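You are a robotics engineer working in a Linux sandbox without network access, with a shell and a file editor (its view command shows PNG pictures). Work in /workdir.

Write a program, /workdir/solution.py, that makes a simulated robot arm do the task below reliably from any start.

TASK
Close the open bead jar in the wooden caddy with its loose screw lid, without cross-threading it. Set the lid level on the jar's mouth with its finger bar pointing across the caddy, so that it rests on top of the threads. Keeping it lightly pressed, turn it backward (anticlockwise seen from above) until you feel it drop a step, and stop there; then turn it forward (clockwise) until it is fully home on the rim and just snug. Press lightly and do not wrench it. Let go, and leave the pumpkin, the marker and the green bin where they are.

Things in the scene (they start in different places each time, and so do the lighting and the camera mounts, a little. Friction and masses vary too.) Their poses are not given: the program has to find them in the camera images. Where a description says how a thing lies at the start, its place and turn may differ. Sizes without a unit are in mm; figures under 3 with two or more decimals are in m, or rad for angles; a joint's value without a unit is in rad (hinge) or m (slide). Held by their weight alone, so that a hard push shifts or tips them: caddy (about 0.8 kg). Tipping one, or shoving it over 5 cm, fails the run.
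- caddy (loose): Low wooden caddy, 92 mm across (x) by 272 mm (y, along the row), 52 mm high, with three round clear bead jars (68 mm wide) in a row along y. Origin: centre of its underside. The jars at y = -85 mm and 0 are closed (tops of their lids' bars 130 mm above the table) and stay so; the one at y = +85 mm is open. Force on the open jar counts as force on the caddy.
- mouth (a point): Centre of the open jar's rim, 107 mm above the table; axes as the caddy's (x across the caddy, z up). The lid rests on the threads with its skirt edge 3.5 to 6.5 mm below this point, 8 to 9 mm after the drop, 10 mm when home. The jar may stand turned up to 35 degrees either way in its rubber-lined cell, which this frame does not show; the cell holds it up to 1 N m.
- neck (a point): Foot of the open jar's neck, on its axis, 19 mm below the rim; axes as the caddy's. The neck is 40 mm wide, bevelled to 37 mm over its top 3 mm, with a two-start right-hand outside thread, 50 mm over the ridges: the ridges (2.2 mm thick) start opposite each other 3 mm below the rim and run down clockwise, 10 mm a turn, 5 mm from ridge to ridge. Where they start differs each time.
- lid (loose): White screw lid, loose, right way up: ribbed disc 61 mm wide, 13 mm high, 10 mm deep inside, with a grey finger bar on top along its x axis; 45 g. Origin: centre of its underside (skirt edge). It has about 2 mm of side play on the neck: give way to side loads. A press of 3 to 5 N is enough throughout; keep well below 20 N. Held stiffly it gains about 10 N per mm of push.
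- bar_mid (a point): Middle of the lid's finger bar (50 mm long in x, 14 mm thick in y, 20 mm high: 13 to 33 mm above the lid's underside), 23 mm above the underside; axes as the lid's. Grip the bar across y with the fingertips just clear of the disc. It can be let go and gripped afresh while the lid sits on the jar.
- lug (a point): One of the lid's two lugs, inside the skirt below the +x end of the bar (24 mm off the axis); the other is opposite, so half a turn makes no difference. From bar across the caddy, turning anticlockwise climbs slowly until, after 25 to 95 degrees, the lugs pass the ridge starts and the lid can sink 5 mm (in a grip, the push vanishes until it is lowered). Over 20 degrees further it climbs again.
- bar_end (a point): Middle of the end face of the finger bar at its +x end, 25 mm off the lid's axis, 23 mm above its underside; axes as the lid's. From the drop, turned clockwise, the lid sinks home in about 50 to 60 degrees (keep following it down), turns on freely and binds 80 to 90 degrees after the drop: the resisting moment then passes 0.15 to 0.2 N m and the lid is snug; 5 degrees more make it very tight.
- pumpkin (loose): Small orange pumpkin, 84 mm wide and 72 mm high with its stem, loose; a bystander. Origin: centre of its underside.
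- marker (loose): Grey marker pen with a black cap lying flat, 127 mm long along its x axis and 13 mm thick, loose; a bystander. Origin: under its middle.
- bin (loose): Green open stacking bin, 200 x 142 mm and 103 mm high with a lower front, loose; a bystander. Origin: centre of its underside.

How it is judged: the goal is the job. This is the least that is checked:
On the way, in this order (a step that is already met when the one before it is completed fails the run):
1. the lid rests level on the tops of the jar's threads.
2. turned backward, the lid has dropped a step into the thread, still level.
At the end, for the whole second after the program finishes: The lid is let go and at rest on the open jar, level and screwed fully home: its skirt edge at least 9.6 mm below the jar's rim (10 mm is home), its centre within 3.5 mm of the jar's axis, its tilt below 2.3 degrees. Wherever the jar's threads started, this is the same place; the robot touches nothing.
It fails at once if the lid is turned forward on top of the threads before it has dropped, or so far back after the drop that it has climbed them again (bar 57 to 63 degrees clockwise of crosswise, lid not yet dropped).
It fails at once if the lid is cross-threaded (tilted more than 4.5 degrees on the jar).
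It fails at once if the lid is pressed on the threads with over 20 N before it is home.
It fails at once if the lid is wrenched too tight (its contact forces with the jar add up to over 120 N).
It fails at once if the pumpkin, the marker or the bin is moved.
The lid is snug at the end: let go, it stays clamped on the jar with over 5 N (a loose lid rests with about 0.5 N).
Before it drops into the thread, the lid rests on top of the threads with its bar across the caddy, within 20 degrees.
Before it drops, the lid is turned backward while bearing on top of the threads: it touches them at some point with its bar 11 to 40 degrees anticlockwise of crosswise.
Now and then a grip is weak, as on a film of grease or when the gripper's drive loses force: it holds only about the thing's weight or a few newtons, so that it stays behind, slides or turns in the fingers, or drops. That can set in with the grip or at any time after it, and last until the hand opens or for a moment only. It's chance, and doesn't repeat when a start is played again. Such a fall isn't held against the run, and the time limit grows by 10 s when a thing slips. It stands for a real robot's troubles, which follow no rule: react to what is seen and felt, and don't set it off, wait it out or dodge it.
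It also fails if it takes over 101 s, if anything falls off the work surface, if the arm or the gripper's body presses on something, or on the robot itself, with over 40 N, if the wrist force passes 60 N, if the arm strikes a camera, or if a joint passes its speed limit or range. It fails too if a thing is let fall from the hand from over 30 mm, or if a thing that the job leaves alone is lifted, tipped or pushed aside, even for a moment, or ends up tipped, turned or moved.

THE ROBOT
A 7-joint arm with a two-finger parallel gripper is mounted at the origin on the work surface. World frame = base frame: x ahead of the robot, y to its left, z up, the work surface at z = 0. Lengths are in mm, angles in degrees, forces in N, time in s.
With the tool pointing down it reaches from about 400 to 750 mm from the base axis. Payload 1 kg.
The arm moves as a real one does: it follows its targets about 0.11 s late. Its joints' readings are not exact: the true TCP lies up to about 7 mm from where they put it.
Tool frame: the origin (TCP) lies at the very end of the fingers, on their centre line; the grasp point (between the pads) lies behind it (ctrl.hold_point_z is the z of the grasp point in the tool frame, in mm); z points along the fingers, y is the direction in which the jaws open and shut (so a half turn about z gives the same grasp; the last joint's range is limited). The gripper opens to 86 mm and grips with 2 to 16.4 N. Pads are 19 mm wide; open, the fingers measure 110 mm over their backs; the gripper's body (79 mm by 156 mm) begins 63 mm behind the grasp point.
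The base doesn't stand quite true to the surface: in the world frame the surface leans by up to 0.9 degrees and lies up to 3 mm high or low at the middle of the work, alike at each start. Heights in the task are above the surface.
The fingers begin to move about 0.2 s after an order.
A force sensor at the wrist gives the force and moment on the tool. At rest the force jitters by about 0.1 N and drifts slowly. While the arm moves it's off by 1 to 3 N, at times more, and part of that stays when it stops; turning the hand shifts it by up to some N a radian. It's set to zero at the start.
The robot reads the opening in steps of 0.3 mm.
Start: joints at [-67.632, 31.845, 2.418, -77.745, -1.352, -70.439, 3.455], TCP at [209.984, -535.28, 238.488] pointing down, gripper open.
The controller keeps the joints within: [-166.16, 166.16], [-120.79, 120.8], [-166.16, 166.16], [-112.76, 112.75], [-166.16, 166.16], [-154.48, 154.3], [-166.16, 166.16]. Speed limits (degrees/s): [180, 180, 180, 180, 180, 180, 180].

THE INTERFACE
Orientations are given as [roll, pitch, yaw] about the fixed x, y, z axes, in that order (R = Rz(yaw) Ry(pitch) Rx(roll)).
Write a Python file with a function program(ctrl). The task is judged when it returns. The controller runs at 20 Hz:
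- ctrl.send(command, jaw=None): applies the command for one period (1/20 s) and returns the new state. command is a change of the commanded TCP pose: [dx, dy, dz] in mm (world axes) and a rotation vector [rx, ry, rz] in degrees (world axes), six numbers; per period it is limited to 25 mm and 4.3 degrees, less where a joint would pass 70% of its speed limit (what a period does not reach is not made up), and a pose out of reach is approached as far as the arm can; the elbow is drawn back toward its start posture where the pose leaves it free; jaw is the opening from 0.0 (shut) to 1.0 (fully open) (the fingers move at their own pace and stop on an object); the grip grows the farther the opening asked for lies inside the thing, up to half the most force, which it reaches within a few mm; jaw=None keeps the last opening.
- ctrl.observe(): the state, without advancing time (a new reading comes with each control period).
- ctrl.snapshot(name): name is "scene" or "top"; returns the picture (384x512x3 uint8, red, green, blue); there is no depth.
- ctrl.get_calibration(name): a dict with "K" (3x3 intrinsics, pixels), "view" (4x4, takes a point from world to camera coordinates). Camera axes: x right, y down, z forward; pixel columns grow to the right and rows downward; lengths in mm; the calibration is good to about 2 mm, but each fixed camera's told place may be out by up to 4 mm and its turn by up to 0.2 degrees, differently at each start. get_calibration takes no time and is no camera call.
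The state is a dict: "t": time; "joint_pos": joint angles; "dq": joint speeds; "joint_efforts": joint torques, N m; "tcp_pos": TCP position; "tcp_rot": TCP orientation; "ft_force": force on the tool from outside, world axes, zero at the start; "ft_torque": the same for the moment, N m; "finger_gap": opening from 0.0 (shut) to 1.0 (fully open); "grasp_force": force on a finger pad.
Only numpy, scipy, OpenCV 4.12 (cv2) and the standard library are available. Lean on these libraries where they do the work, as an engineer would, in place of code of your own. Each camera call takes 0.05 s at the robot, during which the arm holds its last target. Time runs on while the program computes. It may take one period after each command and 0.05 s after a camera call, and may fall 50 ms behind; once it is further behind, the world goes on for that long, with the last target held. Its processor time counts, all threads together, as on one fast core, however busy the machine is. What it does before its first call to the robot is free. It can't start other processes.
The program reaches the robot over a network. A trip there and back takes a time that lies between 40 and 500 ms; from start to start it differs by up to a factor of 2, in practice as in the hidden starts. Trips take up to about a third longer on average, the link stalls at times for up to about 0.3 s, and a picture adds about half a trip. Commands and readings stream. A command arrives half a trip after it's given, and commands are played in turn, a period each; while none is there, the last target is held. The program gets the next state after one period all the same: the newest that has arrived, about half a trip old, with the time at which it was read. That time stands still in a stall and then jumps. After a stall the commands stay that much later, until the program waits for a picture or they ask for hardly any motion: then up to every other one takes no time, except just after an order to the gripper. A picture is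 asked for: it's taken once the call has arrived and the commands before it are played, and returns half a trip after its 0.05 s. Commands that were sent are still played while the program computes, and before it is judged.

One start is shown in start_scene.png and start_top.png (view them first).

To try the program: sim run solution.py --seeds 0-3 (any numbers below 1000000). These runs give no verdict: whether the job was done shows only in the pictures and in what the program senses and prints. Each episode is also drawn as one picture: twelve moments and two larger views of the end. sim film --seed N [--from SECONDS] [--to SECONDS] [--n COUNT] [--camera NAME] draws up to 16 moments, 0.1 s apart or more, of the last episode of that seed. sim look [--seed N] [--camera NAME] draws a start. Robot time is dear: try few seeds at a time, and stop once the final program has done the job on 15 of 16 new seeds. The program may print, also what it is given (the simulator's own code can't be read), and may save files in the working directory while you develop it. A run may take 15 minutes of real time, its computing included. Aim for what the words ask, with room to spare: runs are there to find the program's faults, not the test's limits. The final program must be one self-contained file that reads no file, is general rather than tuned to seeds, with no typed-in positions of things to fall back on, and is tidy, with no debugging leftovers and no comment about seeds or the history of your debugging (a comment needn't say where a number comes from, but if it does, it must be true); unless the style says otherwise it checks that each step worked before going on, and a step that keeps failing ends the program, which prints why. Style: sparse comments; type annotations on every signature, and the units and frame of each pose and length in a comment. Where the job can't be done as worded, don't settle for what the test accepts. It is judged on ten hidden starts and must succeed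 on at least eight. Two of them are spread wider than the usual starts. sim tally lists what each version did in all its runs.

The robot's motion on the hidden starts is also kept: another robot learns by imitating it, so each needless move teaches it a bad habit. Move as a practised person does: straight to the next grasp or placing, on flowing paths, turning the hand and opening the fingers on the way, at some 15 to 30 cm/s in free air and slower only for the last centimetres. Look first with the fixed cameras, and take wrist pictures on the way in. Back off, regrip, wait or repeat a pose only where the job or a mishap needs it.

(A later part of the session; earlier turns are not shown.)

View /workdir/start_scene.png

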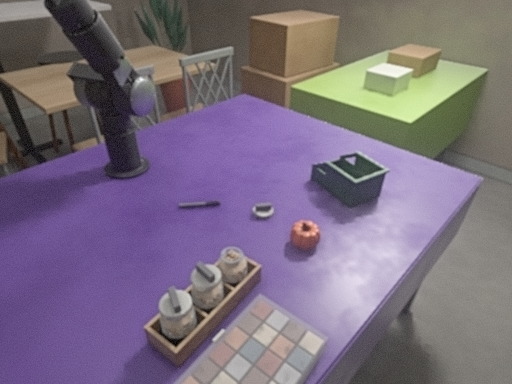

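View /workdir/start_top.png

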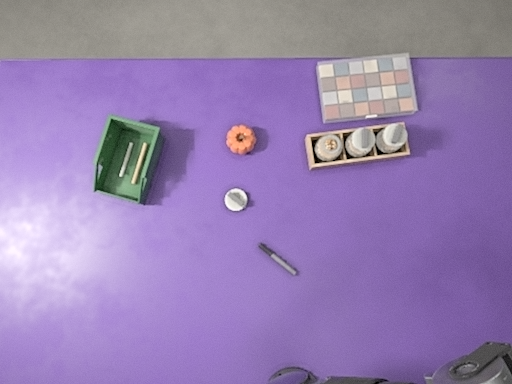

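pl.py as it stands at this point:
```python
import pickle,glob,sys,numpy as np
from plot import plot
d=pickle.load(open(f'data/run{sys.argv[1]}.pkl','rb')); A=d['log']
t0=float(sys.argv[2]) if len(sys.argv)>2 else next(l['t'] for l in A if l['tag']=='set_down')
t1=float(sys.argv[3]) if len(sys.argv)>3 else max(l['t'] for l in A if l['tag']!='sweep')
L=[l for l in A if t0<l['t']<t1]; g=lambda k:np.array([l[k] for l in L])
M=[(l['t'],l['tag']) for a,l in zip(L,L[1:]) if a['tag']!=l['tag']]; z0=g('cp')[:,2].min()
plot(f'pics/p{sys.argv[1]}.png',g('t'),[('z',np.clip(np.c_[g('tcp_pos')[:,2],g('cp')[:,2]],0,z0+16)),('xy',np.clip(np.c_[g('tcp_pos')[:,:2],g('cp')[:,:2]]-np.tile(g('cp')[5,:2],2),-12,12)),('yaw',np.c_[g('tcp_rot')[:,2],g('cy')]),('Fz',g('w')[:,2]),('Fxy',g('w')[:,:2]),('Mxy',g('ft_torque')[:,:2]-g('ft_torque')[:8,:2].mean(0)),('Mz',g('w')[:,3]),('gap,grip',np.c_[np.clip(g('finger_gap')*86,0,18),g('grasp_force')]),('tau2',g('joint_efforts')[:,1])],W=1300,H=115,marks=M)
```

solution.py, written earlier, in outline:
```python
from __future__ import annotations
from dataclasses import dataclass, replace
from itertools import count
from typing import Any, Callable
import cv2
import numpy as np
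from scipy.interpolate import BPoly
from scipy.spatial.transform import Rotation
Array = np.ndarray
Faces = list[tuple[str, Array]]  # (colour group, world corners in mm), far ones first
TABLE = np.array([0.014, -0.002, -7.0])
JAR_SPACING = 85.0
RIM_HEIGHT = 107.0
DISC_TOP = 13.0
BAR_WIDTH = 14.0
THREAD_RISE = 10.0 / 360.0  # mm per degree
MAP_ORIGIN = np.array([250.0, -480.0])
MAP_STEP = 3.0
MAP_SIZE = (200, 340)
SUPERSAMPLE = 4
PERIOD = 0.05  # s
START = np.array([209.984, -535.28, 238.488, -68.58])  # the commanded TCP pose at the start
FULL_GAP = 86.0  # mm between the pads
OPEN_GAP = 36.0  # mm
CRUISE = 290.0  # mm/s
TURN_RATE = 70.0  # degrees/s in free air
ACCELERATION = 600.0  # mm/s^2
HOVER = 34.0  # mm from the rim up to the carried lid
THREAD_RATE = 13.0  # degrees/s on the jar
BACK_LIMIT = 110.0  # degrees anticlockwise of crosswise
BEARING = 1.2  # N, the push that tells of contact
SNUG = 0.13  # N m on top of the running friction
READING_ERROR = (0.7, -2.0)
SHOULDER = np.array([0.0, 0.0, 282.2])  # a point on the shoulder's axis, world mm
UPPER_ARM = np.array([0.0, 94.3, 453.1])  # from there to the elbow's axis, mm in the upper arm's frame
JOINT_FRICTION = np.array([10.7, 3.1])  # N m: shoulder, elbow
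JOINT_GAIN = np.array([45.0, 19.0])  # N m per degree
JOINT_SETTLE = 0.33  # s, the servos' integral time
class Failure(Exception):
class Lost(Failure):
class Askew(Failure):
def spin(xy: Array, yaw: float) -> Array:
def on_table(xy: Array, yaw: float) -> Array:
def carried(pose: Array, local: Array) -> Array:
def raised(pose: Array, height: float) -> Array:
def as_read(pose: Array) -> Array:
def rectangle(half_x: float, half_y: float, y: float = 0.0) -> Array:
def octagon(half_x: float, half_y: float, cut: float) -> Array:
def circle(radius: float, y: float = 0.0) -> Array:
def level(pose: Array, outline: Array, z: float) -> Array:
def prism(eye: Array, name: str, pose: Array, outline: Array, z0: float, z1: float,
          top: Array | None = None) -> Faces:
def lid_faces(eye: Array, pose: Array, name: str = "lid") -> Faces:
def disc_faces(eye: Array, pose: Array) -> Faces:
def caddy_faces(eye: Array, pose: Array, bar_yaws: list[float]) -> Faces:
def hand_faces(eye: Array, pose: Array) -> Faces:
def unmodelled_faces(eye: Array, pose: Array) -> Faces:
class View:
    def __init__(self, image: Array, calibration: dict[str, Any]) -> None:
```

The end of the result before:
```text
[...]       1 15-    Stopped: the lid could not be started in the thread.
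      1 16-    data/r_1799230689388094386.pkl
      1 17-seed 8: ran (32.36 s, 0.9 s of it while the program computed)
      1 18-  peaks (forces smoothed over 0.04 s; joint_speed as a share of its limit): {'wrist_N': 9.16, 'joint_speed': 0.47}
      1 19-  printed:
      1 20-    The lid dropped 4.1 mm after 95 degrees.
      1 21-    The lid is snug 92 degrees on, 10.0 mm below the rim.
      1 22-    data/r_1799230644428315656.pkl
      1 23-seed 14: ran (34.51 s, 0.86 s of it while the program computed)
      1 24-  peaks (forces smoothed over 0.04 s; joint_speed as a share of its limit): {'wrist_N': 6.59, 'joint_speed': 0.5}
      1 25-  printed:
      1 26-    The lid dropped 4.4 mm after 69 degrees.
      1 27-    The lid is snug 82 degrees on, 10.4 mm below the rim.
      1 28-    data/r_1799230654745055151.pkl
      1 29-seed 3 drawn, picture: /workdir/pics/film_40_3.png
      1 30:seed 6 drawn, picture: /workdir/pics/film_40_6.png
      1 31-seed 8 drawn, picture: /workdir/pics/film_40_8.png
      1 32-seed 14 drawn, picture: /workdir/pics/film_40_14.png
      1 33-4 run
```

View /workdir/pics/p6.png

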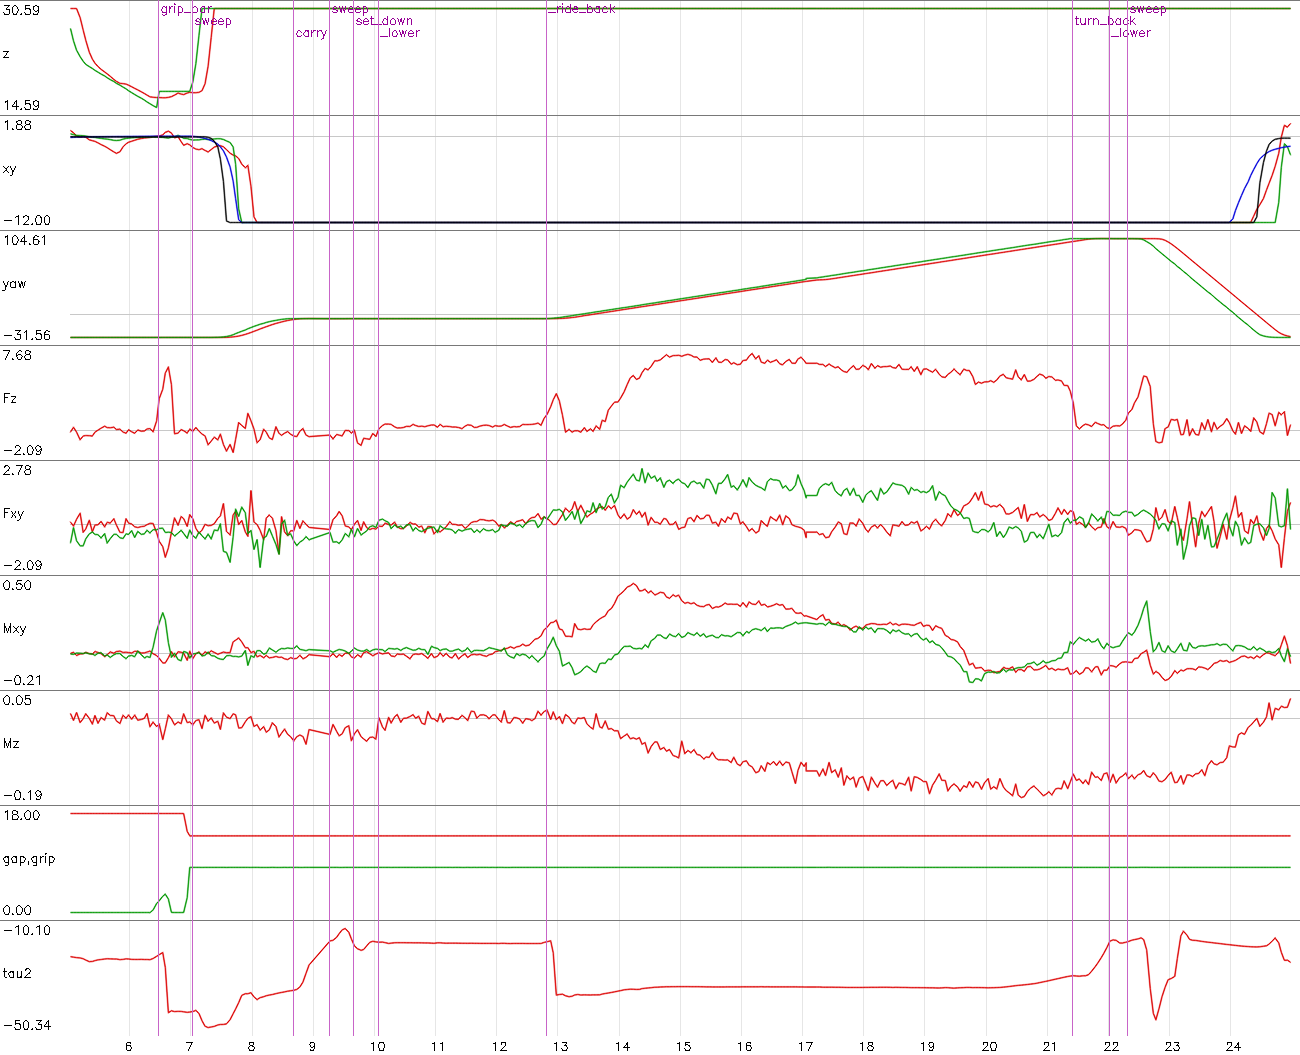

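```bash
cd /workdir && export OMP_NUM_THREADS=1; python3 pl.py 6 9.7 22.6; cp pics/p6.png pics/p6a.png; python3 - <<'P'
import pickle
A=pickle.load(open('data/run6.pkl','rb'))['log']
print([(round(l['t'],1),l['tag']) for a,l in zip(A,A[1:]) if a['tag']!=l['tag']])
P
sim film --seed 6 --from 11 --to 22 --n 12 --camera scene
```

View /workdir/pics/p6a.png

View /workdir/pics/p8.png

View /workdir/pics/p14.png

```text
[(4.6, 'make_up_shortfall'), (4.6, 'feel_down'), (6.5, 'grip_bar'), (7.0, 'sweep'), (8.7, 'carry'), (9.3, 'sweep'), (9.7, 'set_down'), (10.1, '_lower'), (12.8, '_ride_back'), (21.4, 'turn_back'), (22.0, '_lower'), (22.3, 'sweep'), (25.1, 'feel_down'), (28.2, 'put_back'), (28.3, 'open'), (28.8, 'feel_down'), (29.7, 'grip_bar'), (30.5, 'sweep'), (32.1, 'carry'), (32.9, 'sweep'), (33.3, 'set_down'), (33.7, '_lower'), (36.7, '_ride_back'), (45.3, 'turn_back'), (45.9, '_lower'), (46.0, 'sweep'), (48.8, 'feel_down'), (51.9, 'put_back'), (52.0, 'open'), (52.5, 'feel_down'), (53.5, 'grip_bar'), (54.3, 'sweep'), (55.9, 'carry'), (56.7, 'sweep'), (57.1, 'set_down'), (57.5, '_lower'), (60.6, '_ride_back'), (69.2, 'turn_back'), (69.8, '_lower'), (69.9, 'sweep'), (72.7, 'feel_down'), (75.9, 'put_back'), (76.0, 'open'), (76.6, 'feel_down'), (77.6, 'grip_bar'), (78.4, 'sweep'), (80.1, 'carry'), (80.8, 'sweep'), (81.2, 'set_down'), (81.6, '_lower'), (84.6, '_ride_back'), (93.2, 'turn_back'), (93.8, '_lower'), (94.3, 'sweep'), (97.1, 'feel_down'), (100.4, 'put_back'), (100.5, 'open')]
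picture: /workdir/pics/part_0_6.png
```

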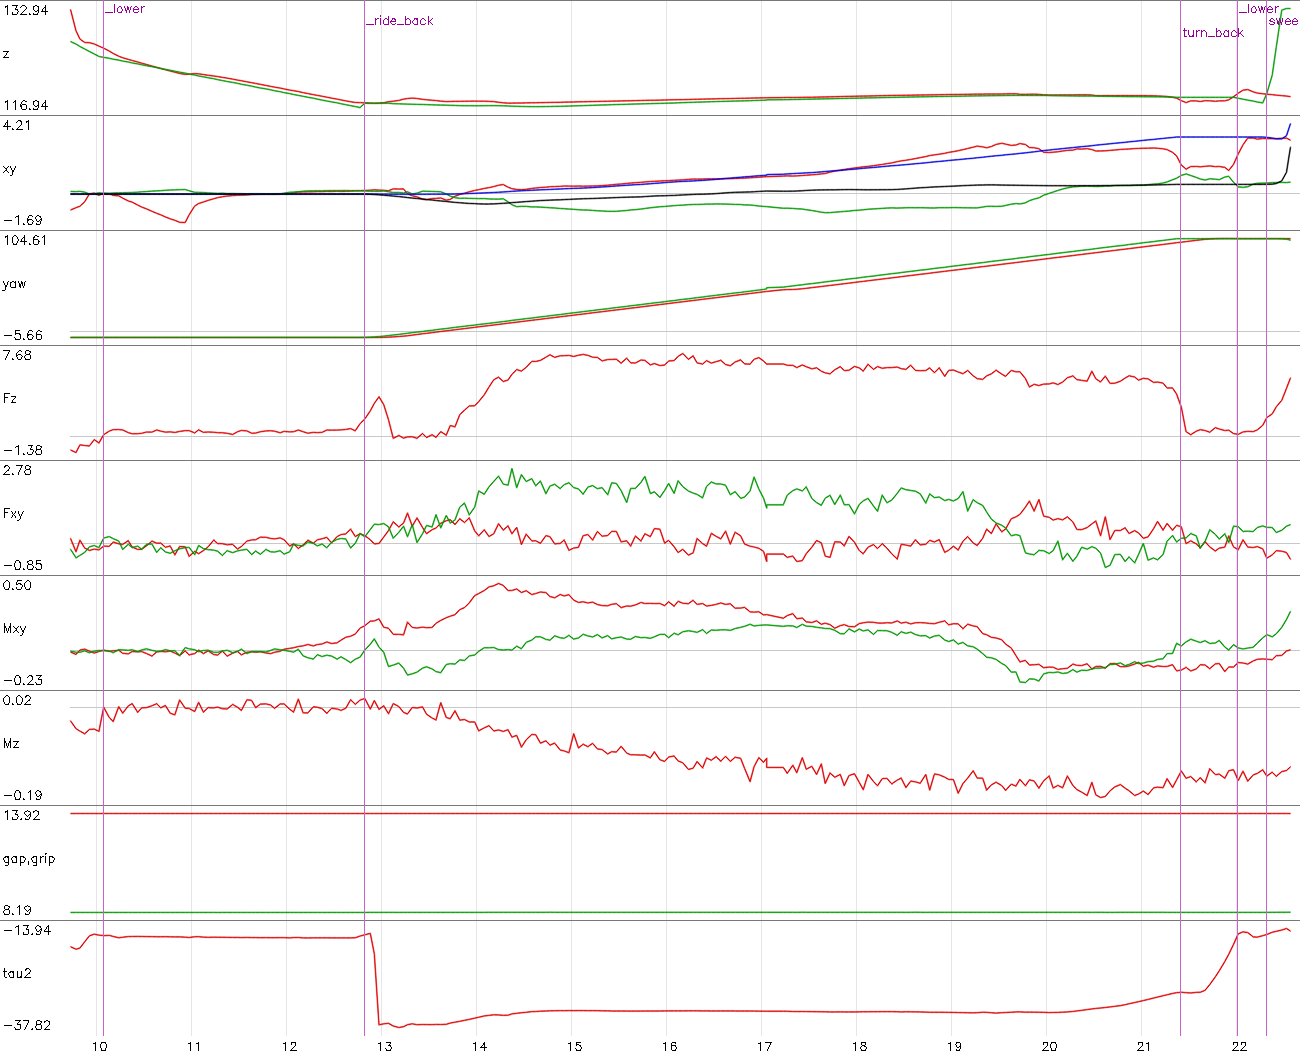

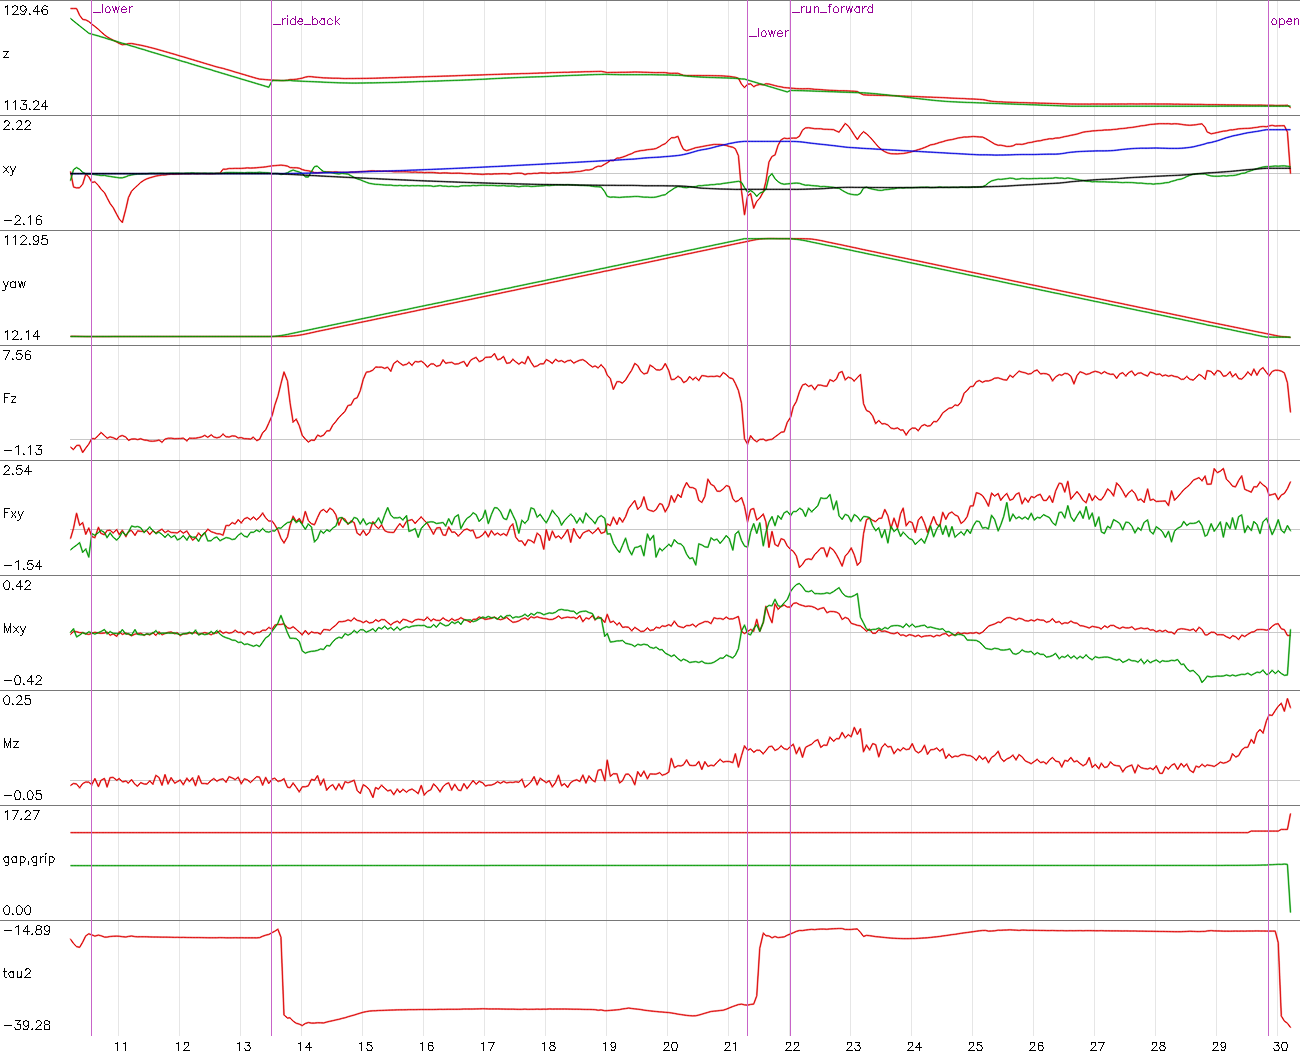

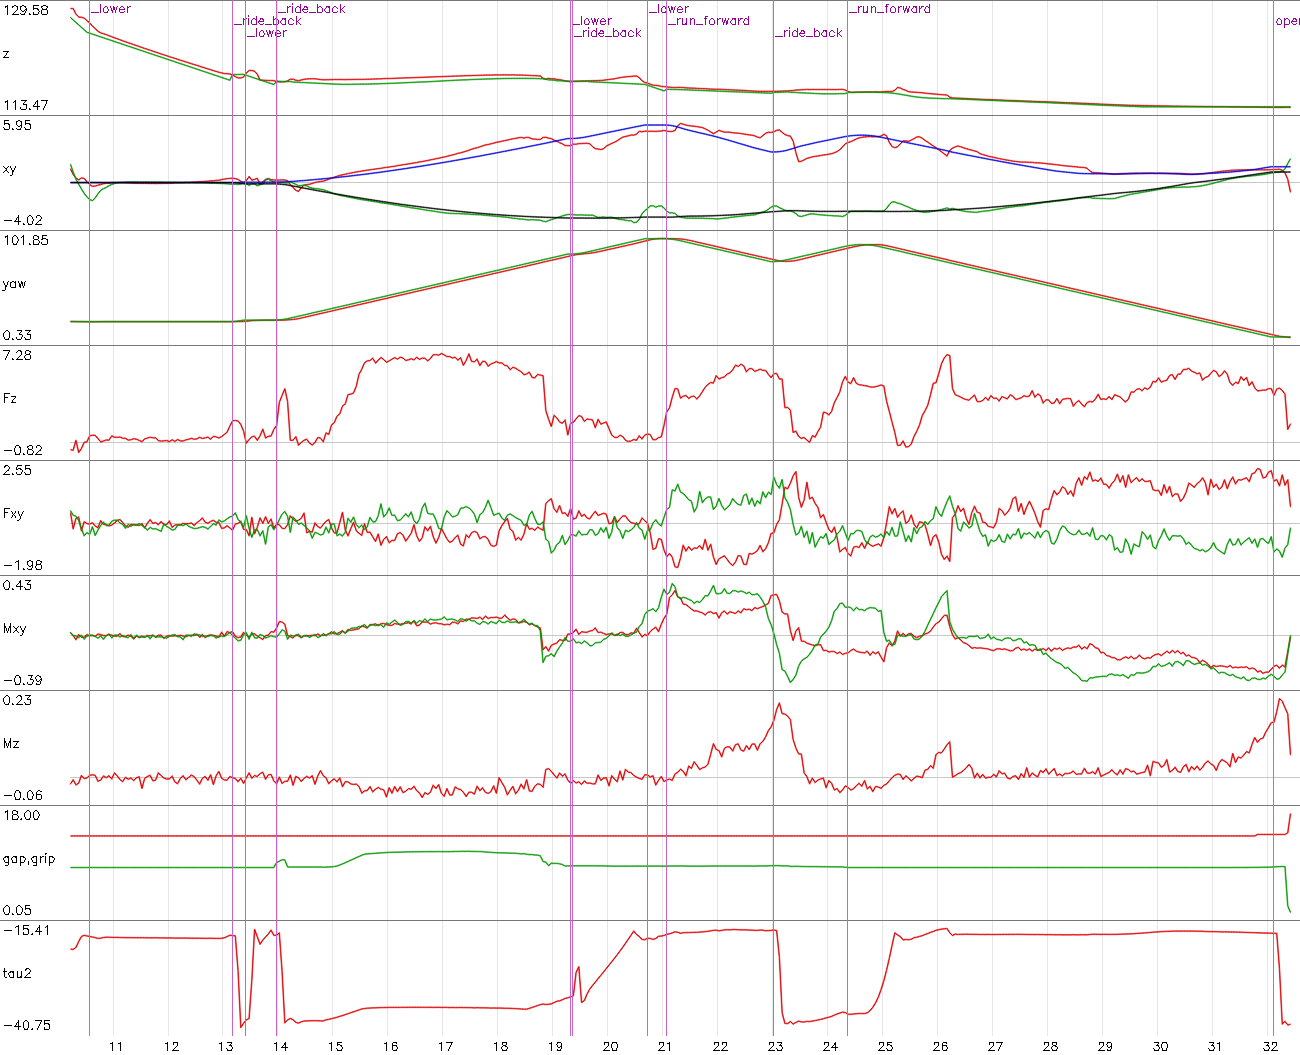

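```bash
cd /workdir && export OMP_NUM_THREADS=1; cat plot.py | head -30; cat > cop.py <<'P'
import pickle,sys,numpy as np
from plot import plot
from scipy.ndimage import uniform_filter1d as uf
s=sys.argv[1]; A=pickle.load(open(f'data/run{s}.pkl','rb'))['log']
g=lambda k:np.array([l[k] for l in A]); t=g('t'); tag=g('tag'); yaw=g('tcp_rot')[:,2]; yaw=g('cy')+(yaw-g('cy')+180)%360-180
F=g('ft_force');M=g('ft_torque'); c=lambda v:v[:,0]+1j*v[:,1]
ph=np.exp(1j*np.radians(yaw))-np.exp(1j*np.radians(-68.58))
t0,t1=float(sys.argv[2]),float(sys.argv[3]); 
free=(tag=='sweep')&(t<t0)
def unb(z):
    k=(np.conj(ph[free])*z[free]).sum()/(abs(ph[free])**2).sum(); r=z-k*ph
    print('k',np.round(k,3),'res',np.std(r[free]).round(3)); return r
f=unb(c(F)); m=unb(c(M))
i0=np.flatnonzero(t>t0)[0]; f-=f[i0:i0+15].mean(); m-=m[i0:i0+15].mean(); fz=g('w')[:,2]
L=float(sys.argv[4]) if len(sys.argv)>4 else .2
mc=m+1j*L*f   # m = -i L f for a force L below
rot=np.exp(-1j*np.radians(yaw)); fb=uf((f*rot).real,3)+1j*uf((f*rot).imag,3); pb=1j*mc*rot  # Fz*cop
S=(t>t0)&(t<t1); print('L fit',np.linalg.lstsq(np.c_[(-1j*f[S&(fz<.6)])],m[S&(fz<.6)],rcond=None)[0])
z=g('tcp_pos')[:,2]; y0=yaw[i0]
Mk=[(t[i],tag[i]) for i in np.flatnonzero(S) if tag[i]!=tag[i-1]]
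zz=z-(yaw-y0)/36; zc=g('cp')[:,2]-(g('cy')-y0)/36
P=c(g('tcp_pos'))-c(g('cp'))[i0];Pc=c(g('cp'))-c(g('cp'))[i0]
top=zz[S&(fz>2)].max()+1
plot(f'pics/c{s}.png',t[S],[('track',np.minimum(np.c_[zz,zc],top)[S]),('ang',yaw[S]-y0),('Fz',fz[S]),('F al,ac',np.c_[fb.real,fb.imag][S]),('Fz*cop al,ac',uf(np.c_[pb.real,pb.imag],3,axis=0)[S]),('xy',np.c_[P.real,P.imag,Pc.real,Pc.imag][S]),('Mz',g('w')[S,3])],W=1300,H=140,marks=Mk)
P
python3 cop.py 8 11.3 30; python3 cop.py 6 11 22.4; python3 cop.py 14 11 32
```

View /workdir/pics/c8.png

View /workdir/pics/c6.png

```text
import numpy as np, cv2
def plot(path,t,series,W=1500,H=130,marks=()):
    t=np.asarray(t); im=np.full((H*len(series)+20,W,3),255,np.uint8); X=lambda x:(70+(np.asarray(x)-t[0])/(t[-1]-t[0])*(W-80))
    for s in range(int(t[0])+1,int(t[-1])+1):
        cv2.line(im,(int(X(s)),0),(int(X(s)),im.shape[0]-20),(230,230,230)); cv2.putText(im,str(s),(int(X(s))-5,im.shape[0]-5),0,.4,(0,0,0))
    for k,(n,y) in enumerate(series):
        y=np.asarray(y,float).reshape(len(t),-1); lo,hi=np.nanmin(y),np.nanmax(y); hi=max(hi,lo+1e-6); Y=lambda v:k*H+H-8-(v-lo)/(hi-lo)*(H-16)
        cv2.line(im,(0,k*H),(W,k*H),(120,120,120))
        if lo<0<hi: cv2.line(im,(70,int(Y(0))),(W,int(Y(0))),(200,200,200))
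        for j in range(y.shape[1]): cv2.polylines(im,[(np.c_[X(t),Y(y[:,j])]*16).astype(np.int32)],False,[(0,0,220),(0,150,0),(220,0,0),(0,0,0)][j%4],1,cv2.LINE_AA,4)
        for s,v in ((f'{hi:.2f}',14),(n,H//2),(f'{lo:.2f}',H-6)): cv2.putText(im,s,(2,k*H+v),0,.42,(0,0,0))
    for i,(s,n) in enumerate(marks): cv2.line(im,(int(X(s)),0),(int(X(s)),im.shape[0]-20),(200,100,200)); cv2.putText(im,n,(int(X(s))+2,12+12*(i%3)),0,.4,(150,0,150))
    cv2.imwrite(path,im)
k (2.772-3.091j) res 0.985
k (0.009-0.017j) res 0.029
L fit [0.14404956+0.01942489j]
k (-2.178+2.257j) res 0.913
k (0.08+0.053j) res 0.033
L fit [0.17044357+0.01683471j]
k (0.412-0.28j) res 1.093
k (0.004-0.004j) res 0.034
L fit [0.10029727+0.00382767j]
```

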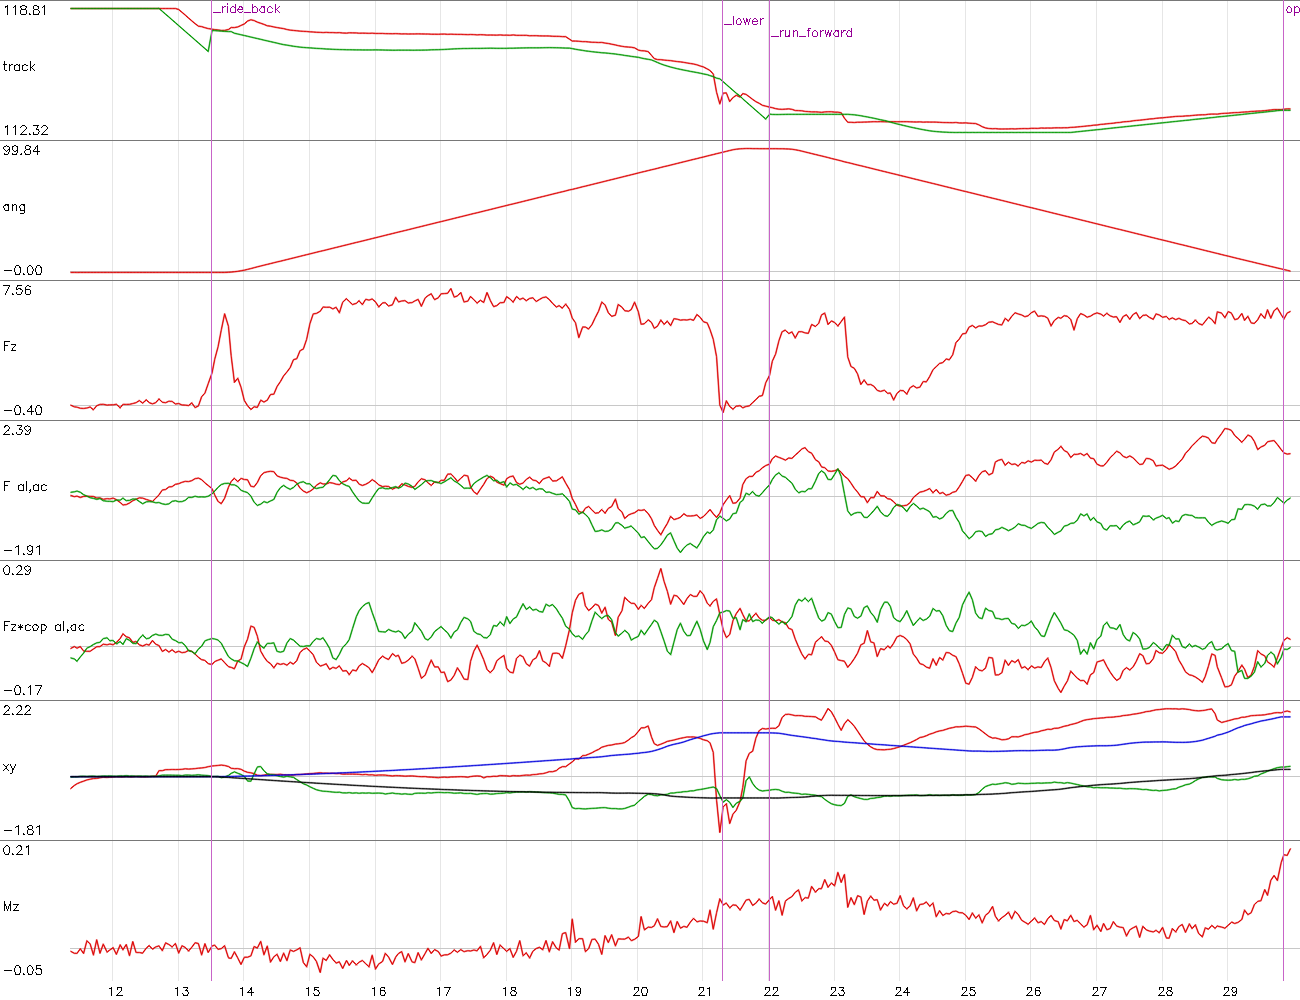

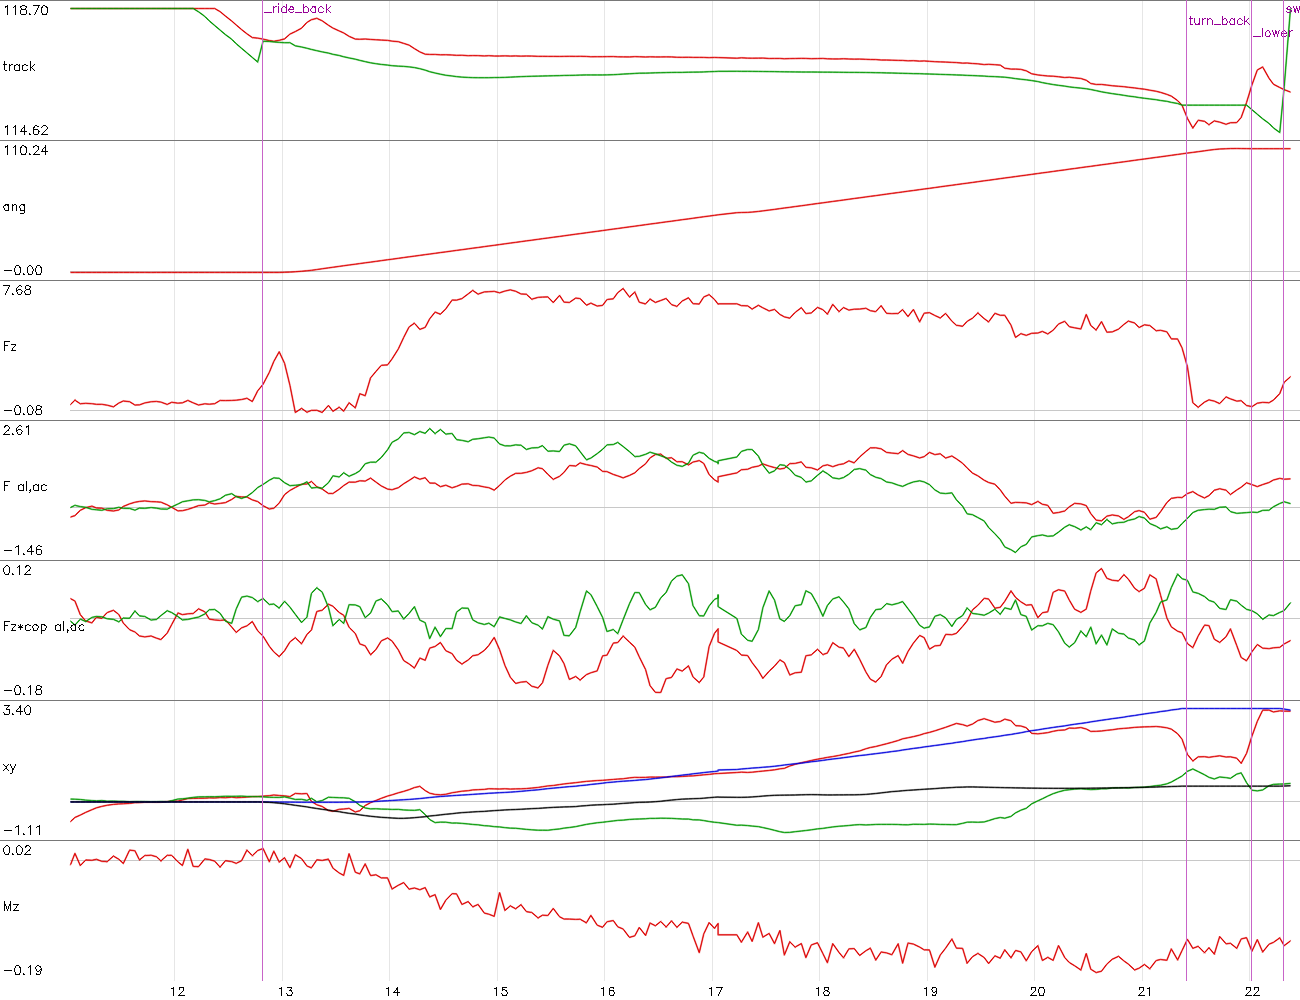

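```bash
cd /workdir && ls -t | head -40; ls data | tr '\n' ' '; cat th3.py; for f in probe*.py; do echo "## $f"; cat $f; done
```

```text
pics
cop.py
data
last.log
dev.py
mkdev.py
solution.py
withK.py
th3.py
tf.py
fake.py
old1.py
th.py
x_probe.py
x_tilt.py
th2.py
run.sh
held.py
ids2.py
x_cal.py
tc.py
ids.py
idk.py
kin.py
pl.py
tb.py
part1.py
tv.py
tune.py
fit.py
ex2.py
showp.py
plot.py
ex1.py
vis.py
grab.log
grab.py
start_scene.png
start_top.png
calrun14.pkl calrun3.pkl cases.pk e_1799224582445434218.pkl e_1799224582862510323.pkl e_1799224798293325703.pkl e_1799224799538995548.pkl first3.pkl firstrun2.pkl fits.pk probe3.pkl probe4.pkl probe6.pkl probe9.pkl probeb0.pkl probeb14.pkl probeb5.pkl probeb8.pkl run0.pkl run14.pkl run2.pkl run3.pkl run4.pkl run5.pkl run6.pkl run8.pkl run9.pkl s0.pkl s1.pkl s10.pkl s11.pkl s12.pkl s13.pkl s14.pkl s15.pkl s2.pkl s3.pkl s4.pkl s5.pkl s6.pkl s7.pkl s8.pkl s9.pkl import pickle,numpy as np,time
import solution as P
np.set_printoptions(precision=1,suppress=True,linewidth=220)
for n,r in (('firstrun2',13.86),('first3',12.93),('run3',12.92),('probe3',12.91),('probe4',13.1),('probe6',13.6),('probe9',13.02),('probeb0',14.3),('probeb5',12.9),('probeb8',13.45),('probeb14',13.9)):
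    d=pickle.load(open(f'data/{n}.pkl','rb')); V=[P.View(p['im'],d['cal'][p['name']]) for p in d['pics']]; seen=P.survey(V[0],V[1])
    for k in ((2,3) if n[:5]=='probe' and n[5]!='b' else (2,)):
        st=d['pics'][k]['s']; hand=np.r_[st['tcp_pos'],st['tcp_rot'][2]]; t=time.time()
        l,o=P.sight_held_lid(V[k],seen.backdrop,hand+seen.mouth-P.as_read(seen.mouth)-[0,0,2.9,0],r); print(n,(l-hand)[:2],o,round(time.time()-t,2))
## probe*.py
cat: 'probe*.py': No such file or directory
```

```bash
cd /workdir && export OMP_NUM_THREADS=1; cat x_probe.py; cat > th4.py <<'P'
import pickle,numpy as np,sys
import solution as P
np.set_printoptions(precision=1,suppress=True,linewidth=220)
for n in sys.argv[1:]:
    d=pickle.load(open(f'data/{n}.pkl','rb')); V=[P.View(p['im'],d['cal'][p['name']]) for p in d['pics']]; seen=P.survey(V[0],V[1])
    print(n,'eye',V[1].eye,'mouth',seen.mouth,'in scene',seen.mouth_in_scene-seen.mouth,'lid',seen.lid,seen.lid_in_scene-seen.lid)
    for k in range(2,len(V)):
        st=d['pics'][k]['s']; hand=np.r_[st['tcp_pos'],st['tcp_rot'][2]]
        try: l,o=P.sight_held_lid(V[k],seen.backdrop,hand+seen.mouth-P.as_read(seen.mouth)-[0,0,2.9,0],13.6); print('  ',(l-hand)[:2],'off',o,'hand',(l-hand)[:2]-P.spin(o+[0,2.2],hand[3]))
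        except P.Failure as e: print(e)
P
python3 th4.py run3 run6 run8 run14 probe4 probe6 probe9 probeb0 probeb5 probeb8 probeb14
```

View /workdir/pics/part_0_6.png

```text

def close_jar(arm):
    seen = survey(arm.look("top"), arm.look("scene"))
    seen.lid[:2]=spin(seen.lid[:2],-.55)
    grasp = take_lid(arm, seen)
    hover = raised(seen.mouth, 34 + grasp.reach + grasp.height_error); hover[:2]=spin(hover[:2],-.55)
    above = raised(arm.target, hover[2] - arm.target[2] + 5.0)
    arm.sweep(above, above, hover); arm.hold(0.3)
    lid = Screwing(arm, grasp, seen); ax0=lid.axis.copy(); y0=lid.crosswise; t0=ax0-spin(lid.offset,y0); print('grasp',grasp.pose,seen.lid)
    def go(xy,depth,yaw): arm.sweep(np.r_[xy,lid.rim-depth,yaw])
    res={}
    for d in (0,-90,90):
        yaw=y0+d; c=ax0-spin(lid.offset,yaw)
        if d: go(arm.target[:2],-34,arm.target[3]); go(c,-34,yaw); arm.hold(.3); arm.look('scene')
        go(c,-3,yaw); arm.hold(.4); arm.tare()
        while arm.wrench()[2]<1.2 and lid.rim-arm.target[2]<3.0: arm.step(arm.target-[0,0,.25,0])
        arm.hold(.4)
        if lid.depth<2.3: print('blocked',d,lid.depth); continue
        u=spin(np.array([1.,0]),yaw); hit=[]; m0=np.mean([ (arm.hold(.05),arm.state['ft_torque'])[1] for i in range(5)],0); M=[0,0]
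        for sg in (1,-1):
            n=0
            while n<90:
                arm.step(arm.target+np.r_[u*sg*.125,0,0]); n+=1; m=arm.state['ft_torque']-m0; M.append(m[1]*u[0]-m[0]*u[1])
                if np.mean(M[-2:])*sg>.09: break
            hit.append((arm.pose[:2]-t0)@u); print(' hit',round(hit[-1],2),round(lid.depth,2),end='')
        res[d]=np.mean(hit); print(); go(c,2.6,yaw)
    if len(res)==3:
        e=-(res[90]+res[-90])/2; print('TRUTH e',round(e,2),'est',lid.offset[0].round(2),'tcp err',np.array([res[0],(res[90]-res[-90])/2]))
    go(arm.target[:2],-20,arm.target[3])
run3 eye [1090.3 -480.   700.8] mouth [ 552.3 -118.6  107.9    3.7] in scene [ 0.2  1.8  0.  -0. ] lid [501.  251.5  -0.5  58.7] [ 0.1 -1.8  0.   0.1]
   [7.5 5.7] off [ 7.9 -1.3] hand [-0.3  4.3]
run6 eye [1072.9 -476.2  704.6] mouth [474.  -89.6 106.8  -5.6] in scene [ 1.2  1.6  0.  -0.1] lid [541.2 115.9   0.3 -31.5] [ 1.5  0.4  0.  -2.7]
   [0.9 7.8] off [ 2.8 -0.7] hand [-2.1  6.6]
   [2.2 4.8] off [ 4.6 -1.2] hand [-2.5  4.2]
   [2.8 4.4] off [ 5.6 -1.5] hand [-2.9  4.3]
   [4.3 4.1] off [ 7.2 -2. ] hand [-2.8  4.7]
run8 eye [1104.2 -470.7  674.1] mouth [503.   25.8 107.   13.1] in scene [ 4.9 -0.7  0.  -0. ] lid [478.4 155.7  -0.7 -31.9] [ 4.9 -0.7  0.   0. ]
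   [6.  0.6] off [ 1.2 -4.7] hand [4.3 2.7]
run14 eye [1091.2 -480.6  692.4] mouth [ 474.1 -185.4  107.    16.6] in scene [ 0.  -0.5 -0.   0. ] lid [406.3 141.9  -1.6 -56.6] [-0.2 -0.1  0.  -1.9]
   [2. 8.] off [ 5.8 -0.9] hand [-3.2  5.2]
probe4 eye [1088.1 -454.3  698.7] mouth [550.8 -52.3 107.8 -19.3] in scene [-0.7  1.3 -0.   0.1] lid [496.3 338.1  -0.7  22.2] [-3.6  3.8  0.  -3.5]
   [0.7 6.1] off [7.3 0.8] hand [-7.1  5.7]
   [1.5 7. ] off [8.  0.7] hand [-7.   6.8]
   [-5.8 12.5] off [ 6.2 -0.6] hand [-6.3  6.2]
probe6 eye [1072.9 -476.2  704.6] mouth [474.  -89.6 106.8  -5.6] in scene [ 1.2  1.6  0.  -0.1] lid [541.2 115.9   0.3 -31.5] [ 1.5  0.4  0.  -2.7]
   [7.1 6.7] off [ 9.2 -0.9] hand [-2.2  6.3]
   [5.1 6.1] off [ 6.7 -0.6] hand [-1.7  5.2]
   [-2.7 16.4] off [10.  -1.3] hand [-2.8  6.4]
probe9 eye [1080.7 -462.8  685.5] mouth [ 471.1 -111.5  106.8   12.7] in scene [-5.5  0.1 -0.   0.2] lid [622.5 249.6   1.3  70. ] [-7.4  2.4  0.  -2.2]
   [ 4.6 12.6] off [12.5 -0.6] hand [-7.2  8.3]
   [ 5.3 10.3] off [ 9.6 -0.2] hand [-3.6  6.2]
   [-3.2 15.4] off [ 6.9 -7.3] hand [-6.6  7.6]
probeb0 eye [1071.6 -468.7  711.7] mouth [640.1 -51.1 109.  -22.3] in scene [-5.6  0.1  0.  -0.1] lid [543.  326.4  -0.   10.8] [-6.8  3.5  0.   0.5]
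   [-4.5  8.8] off [ 1.4 -0.4] hand [-6.5  7.7]
   [-2.8  9.6] off [-1.9  0.5] hand [-6.1  8.9]
   [-3.8  5.5] off [-0.7 -4.9] hand [-6.   7.2]
probeb5 eye [1077.2 -482.2  698.5] mouth [477.1  31.5 106.6 -10. ] in scene [ 0.1 -1.  -0.   0.2] lid [434.2 274.6  -1.5  69.1] [-0.5 -2.5  0.   1.2]
   [-3.   6.1] off [-1.6  0.6] hand [-1.9  3.1]
   [0.1 8.2] off [-1.3  1.3] hand [-3.6  7.5]
   [-6.4 12. ] off [ 4.4 -1.1] hand [-6.1  7.5]
probeb8 eye [1104.2 -470.7  674.1] mouth [503.   25.8 107.   13.1] in scene [ 4.9 -0.7  0.  -0. ] lid [478.4 155.7  -0.7 -31.9] [ 4.9 -0.7  0.   0. ]
   [8.4 3.6] off [ 4.1 -3. ] hand [4.3 3.4]
   [7.5 6. ] off [-1.2  0.9] hand [4.8 4.1]
   [6.9 0.9] off [-3.2 -5.7] hand [2.7 3.2]
probeb14 eye [1091.2 -480.6  692.4] mouth [ 474.1 -185.4  107.    16.6] in scene [ 0.  -0.5 -0.   0. ] lid [406.3 141.9  -1.6 -56.6] [-0.2 -0.1  0.  -1.9]
   [3.8 9.6] off [ 7.5 -0.1] hand [-2.8  5.5]
   [1.9 3.9] off [5.1 2.3] hand [-3.9  7.6]
   [-10.2  15.4] off [ 9.1 -0.1] hand [-5.6  7.3]
```

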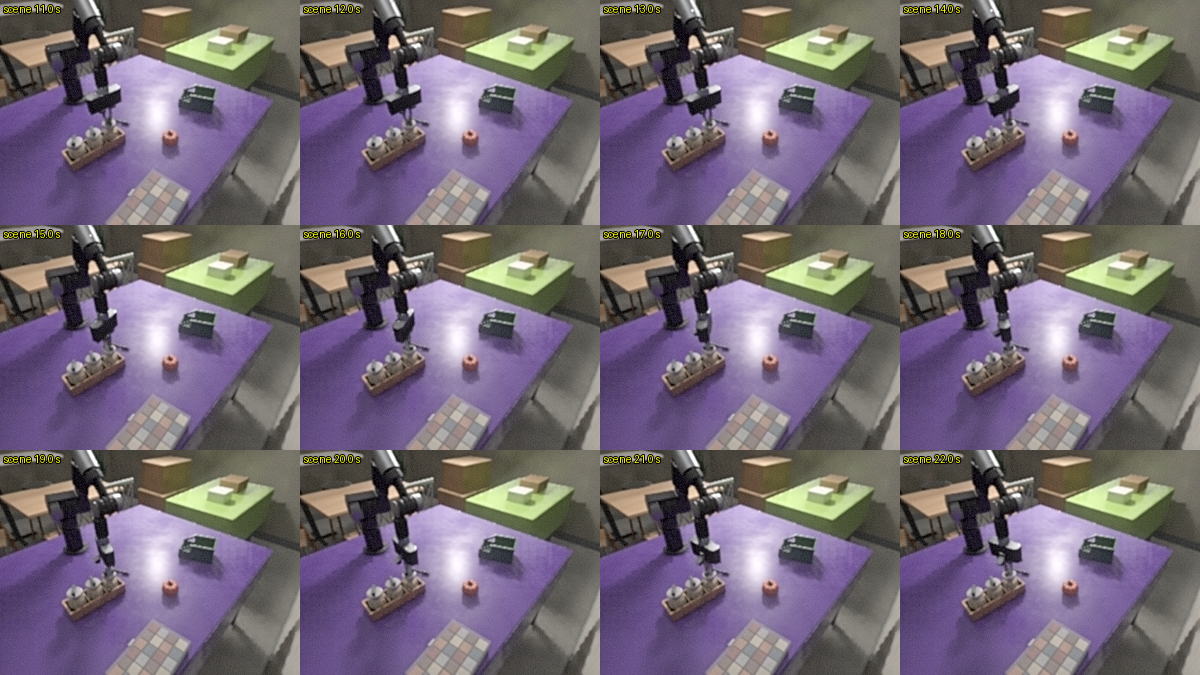

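```bash
cd /workdir && export OMP_NUM_THREADS=1; cat > mm.py <<'P'
import pickle,sys,numpy as np,cv2
from plot import plot
from scipy.ndimage import uniform_filter1d as uf
ims=[]
for s in sys.argv[1:]:
    A=pickle.load(open(f'data/{s}.pkl','rb'))['log']
    g=lambda k:np.array([l[k] for l in A]); t=g('t'); tag=g('tag'); yaw=g('tcp_rot')[:,2]; yaw=g('cy')+(yaw-g('cy')+180)%360-180
    M=g('ft_torque'); c=lambda v:v[:,0]+1j*v[:,1]
    ph=np.exp(1j*np.radians(yaw))-np.exp(1j*np.radians(-68.58))
    st=[i for i in range(1,len(A)) if tag[i-1]=='set_down' and tag[i]!='set_down']
    free=(tag=='sweep')&(t<t[st[0]]); z=c(M); k=(np.conj(ph[free])*z[free]).sum()/(abs(ph[free])**2).sum(); m=z-k*ph
    for i0 in st:
        i1=next((i for i in range(i0,len(A)) if tag[i] in('open',) or (tag[i]=='sweep' and yaw[i]-yaw[i0]>20)),len(A)); i2=next(i for i in range(i0,i1) if tag[i]=='_ride_back')-20
        fe=1j*(m-m[i0:i0+10].mean())*np.exp(-1j*np.radians(yaw))/.2
        S=slice(i2,i1); fz=g('w')[:,2]; zz=g('tcp_pos')[:,2]-(yaw-yaw[i0])/36; zc=g('cp')[:,2]-(g('cy')-yaw[i0])/36
        Mk=[(t[i],f'{tag[i][1:5]}{yaw[i]-yaw[i0]:.0f}') for i in range(i2,i1) if tag[i]!=tag[i-1]]
        plot('/tmp/a.png',t[S],[(s,np.minimum(np.c_[zz,zc],zz[i2+20]+1)[S]),('Fz',fz[S]),('al,ac',np.c_[fe.real,fe.imag][S])],W=760,H=110,marks=Mk); ims.append(cv2.imread('/tmp/a.png'))
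if len(ims)%2: ims.append(ims[0]*0)
cv2.imwrite('pics/mm.png',np.vstack([np.hstack(ims[i:i+2]) for i in range(0,len(ims),2)]))
P
python3 mm.py run3 run8 run14 run6
```

View /workdir/pics/mm.png

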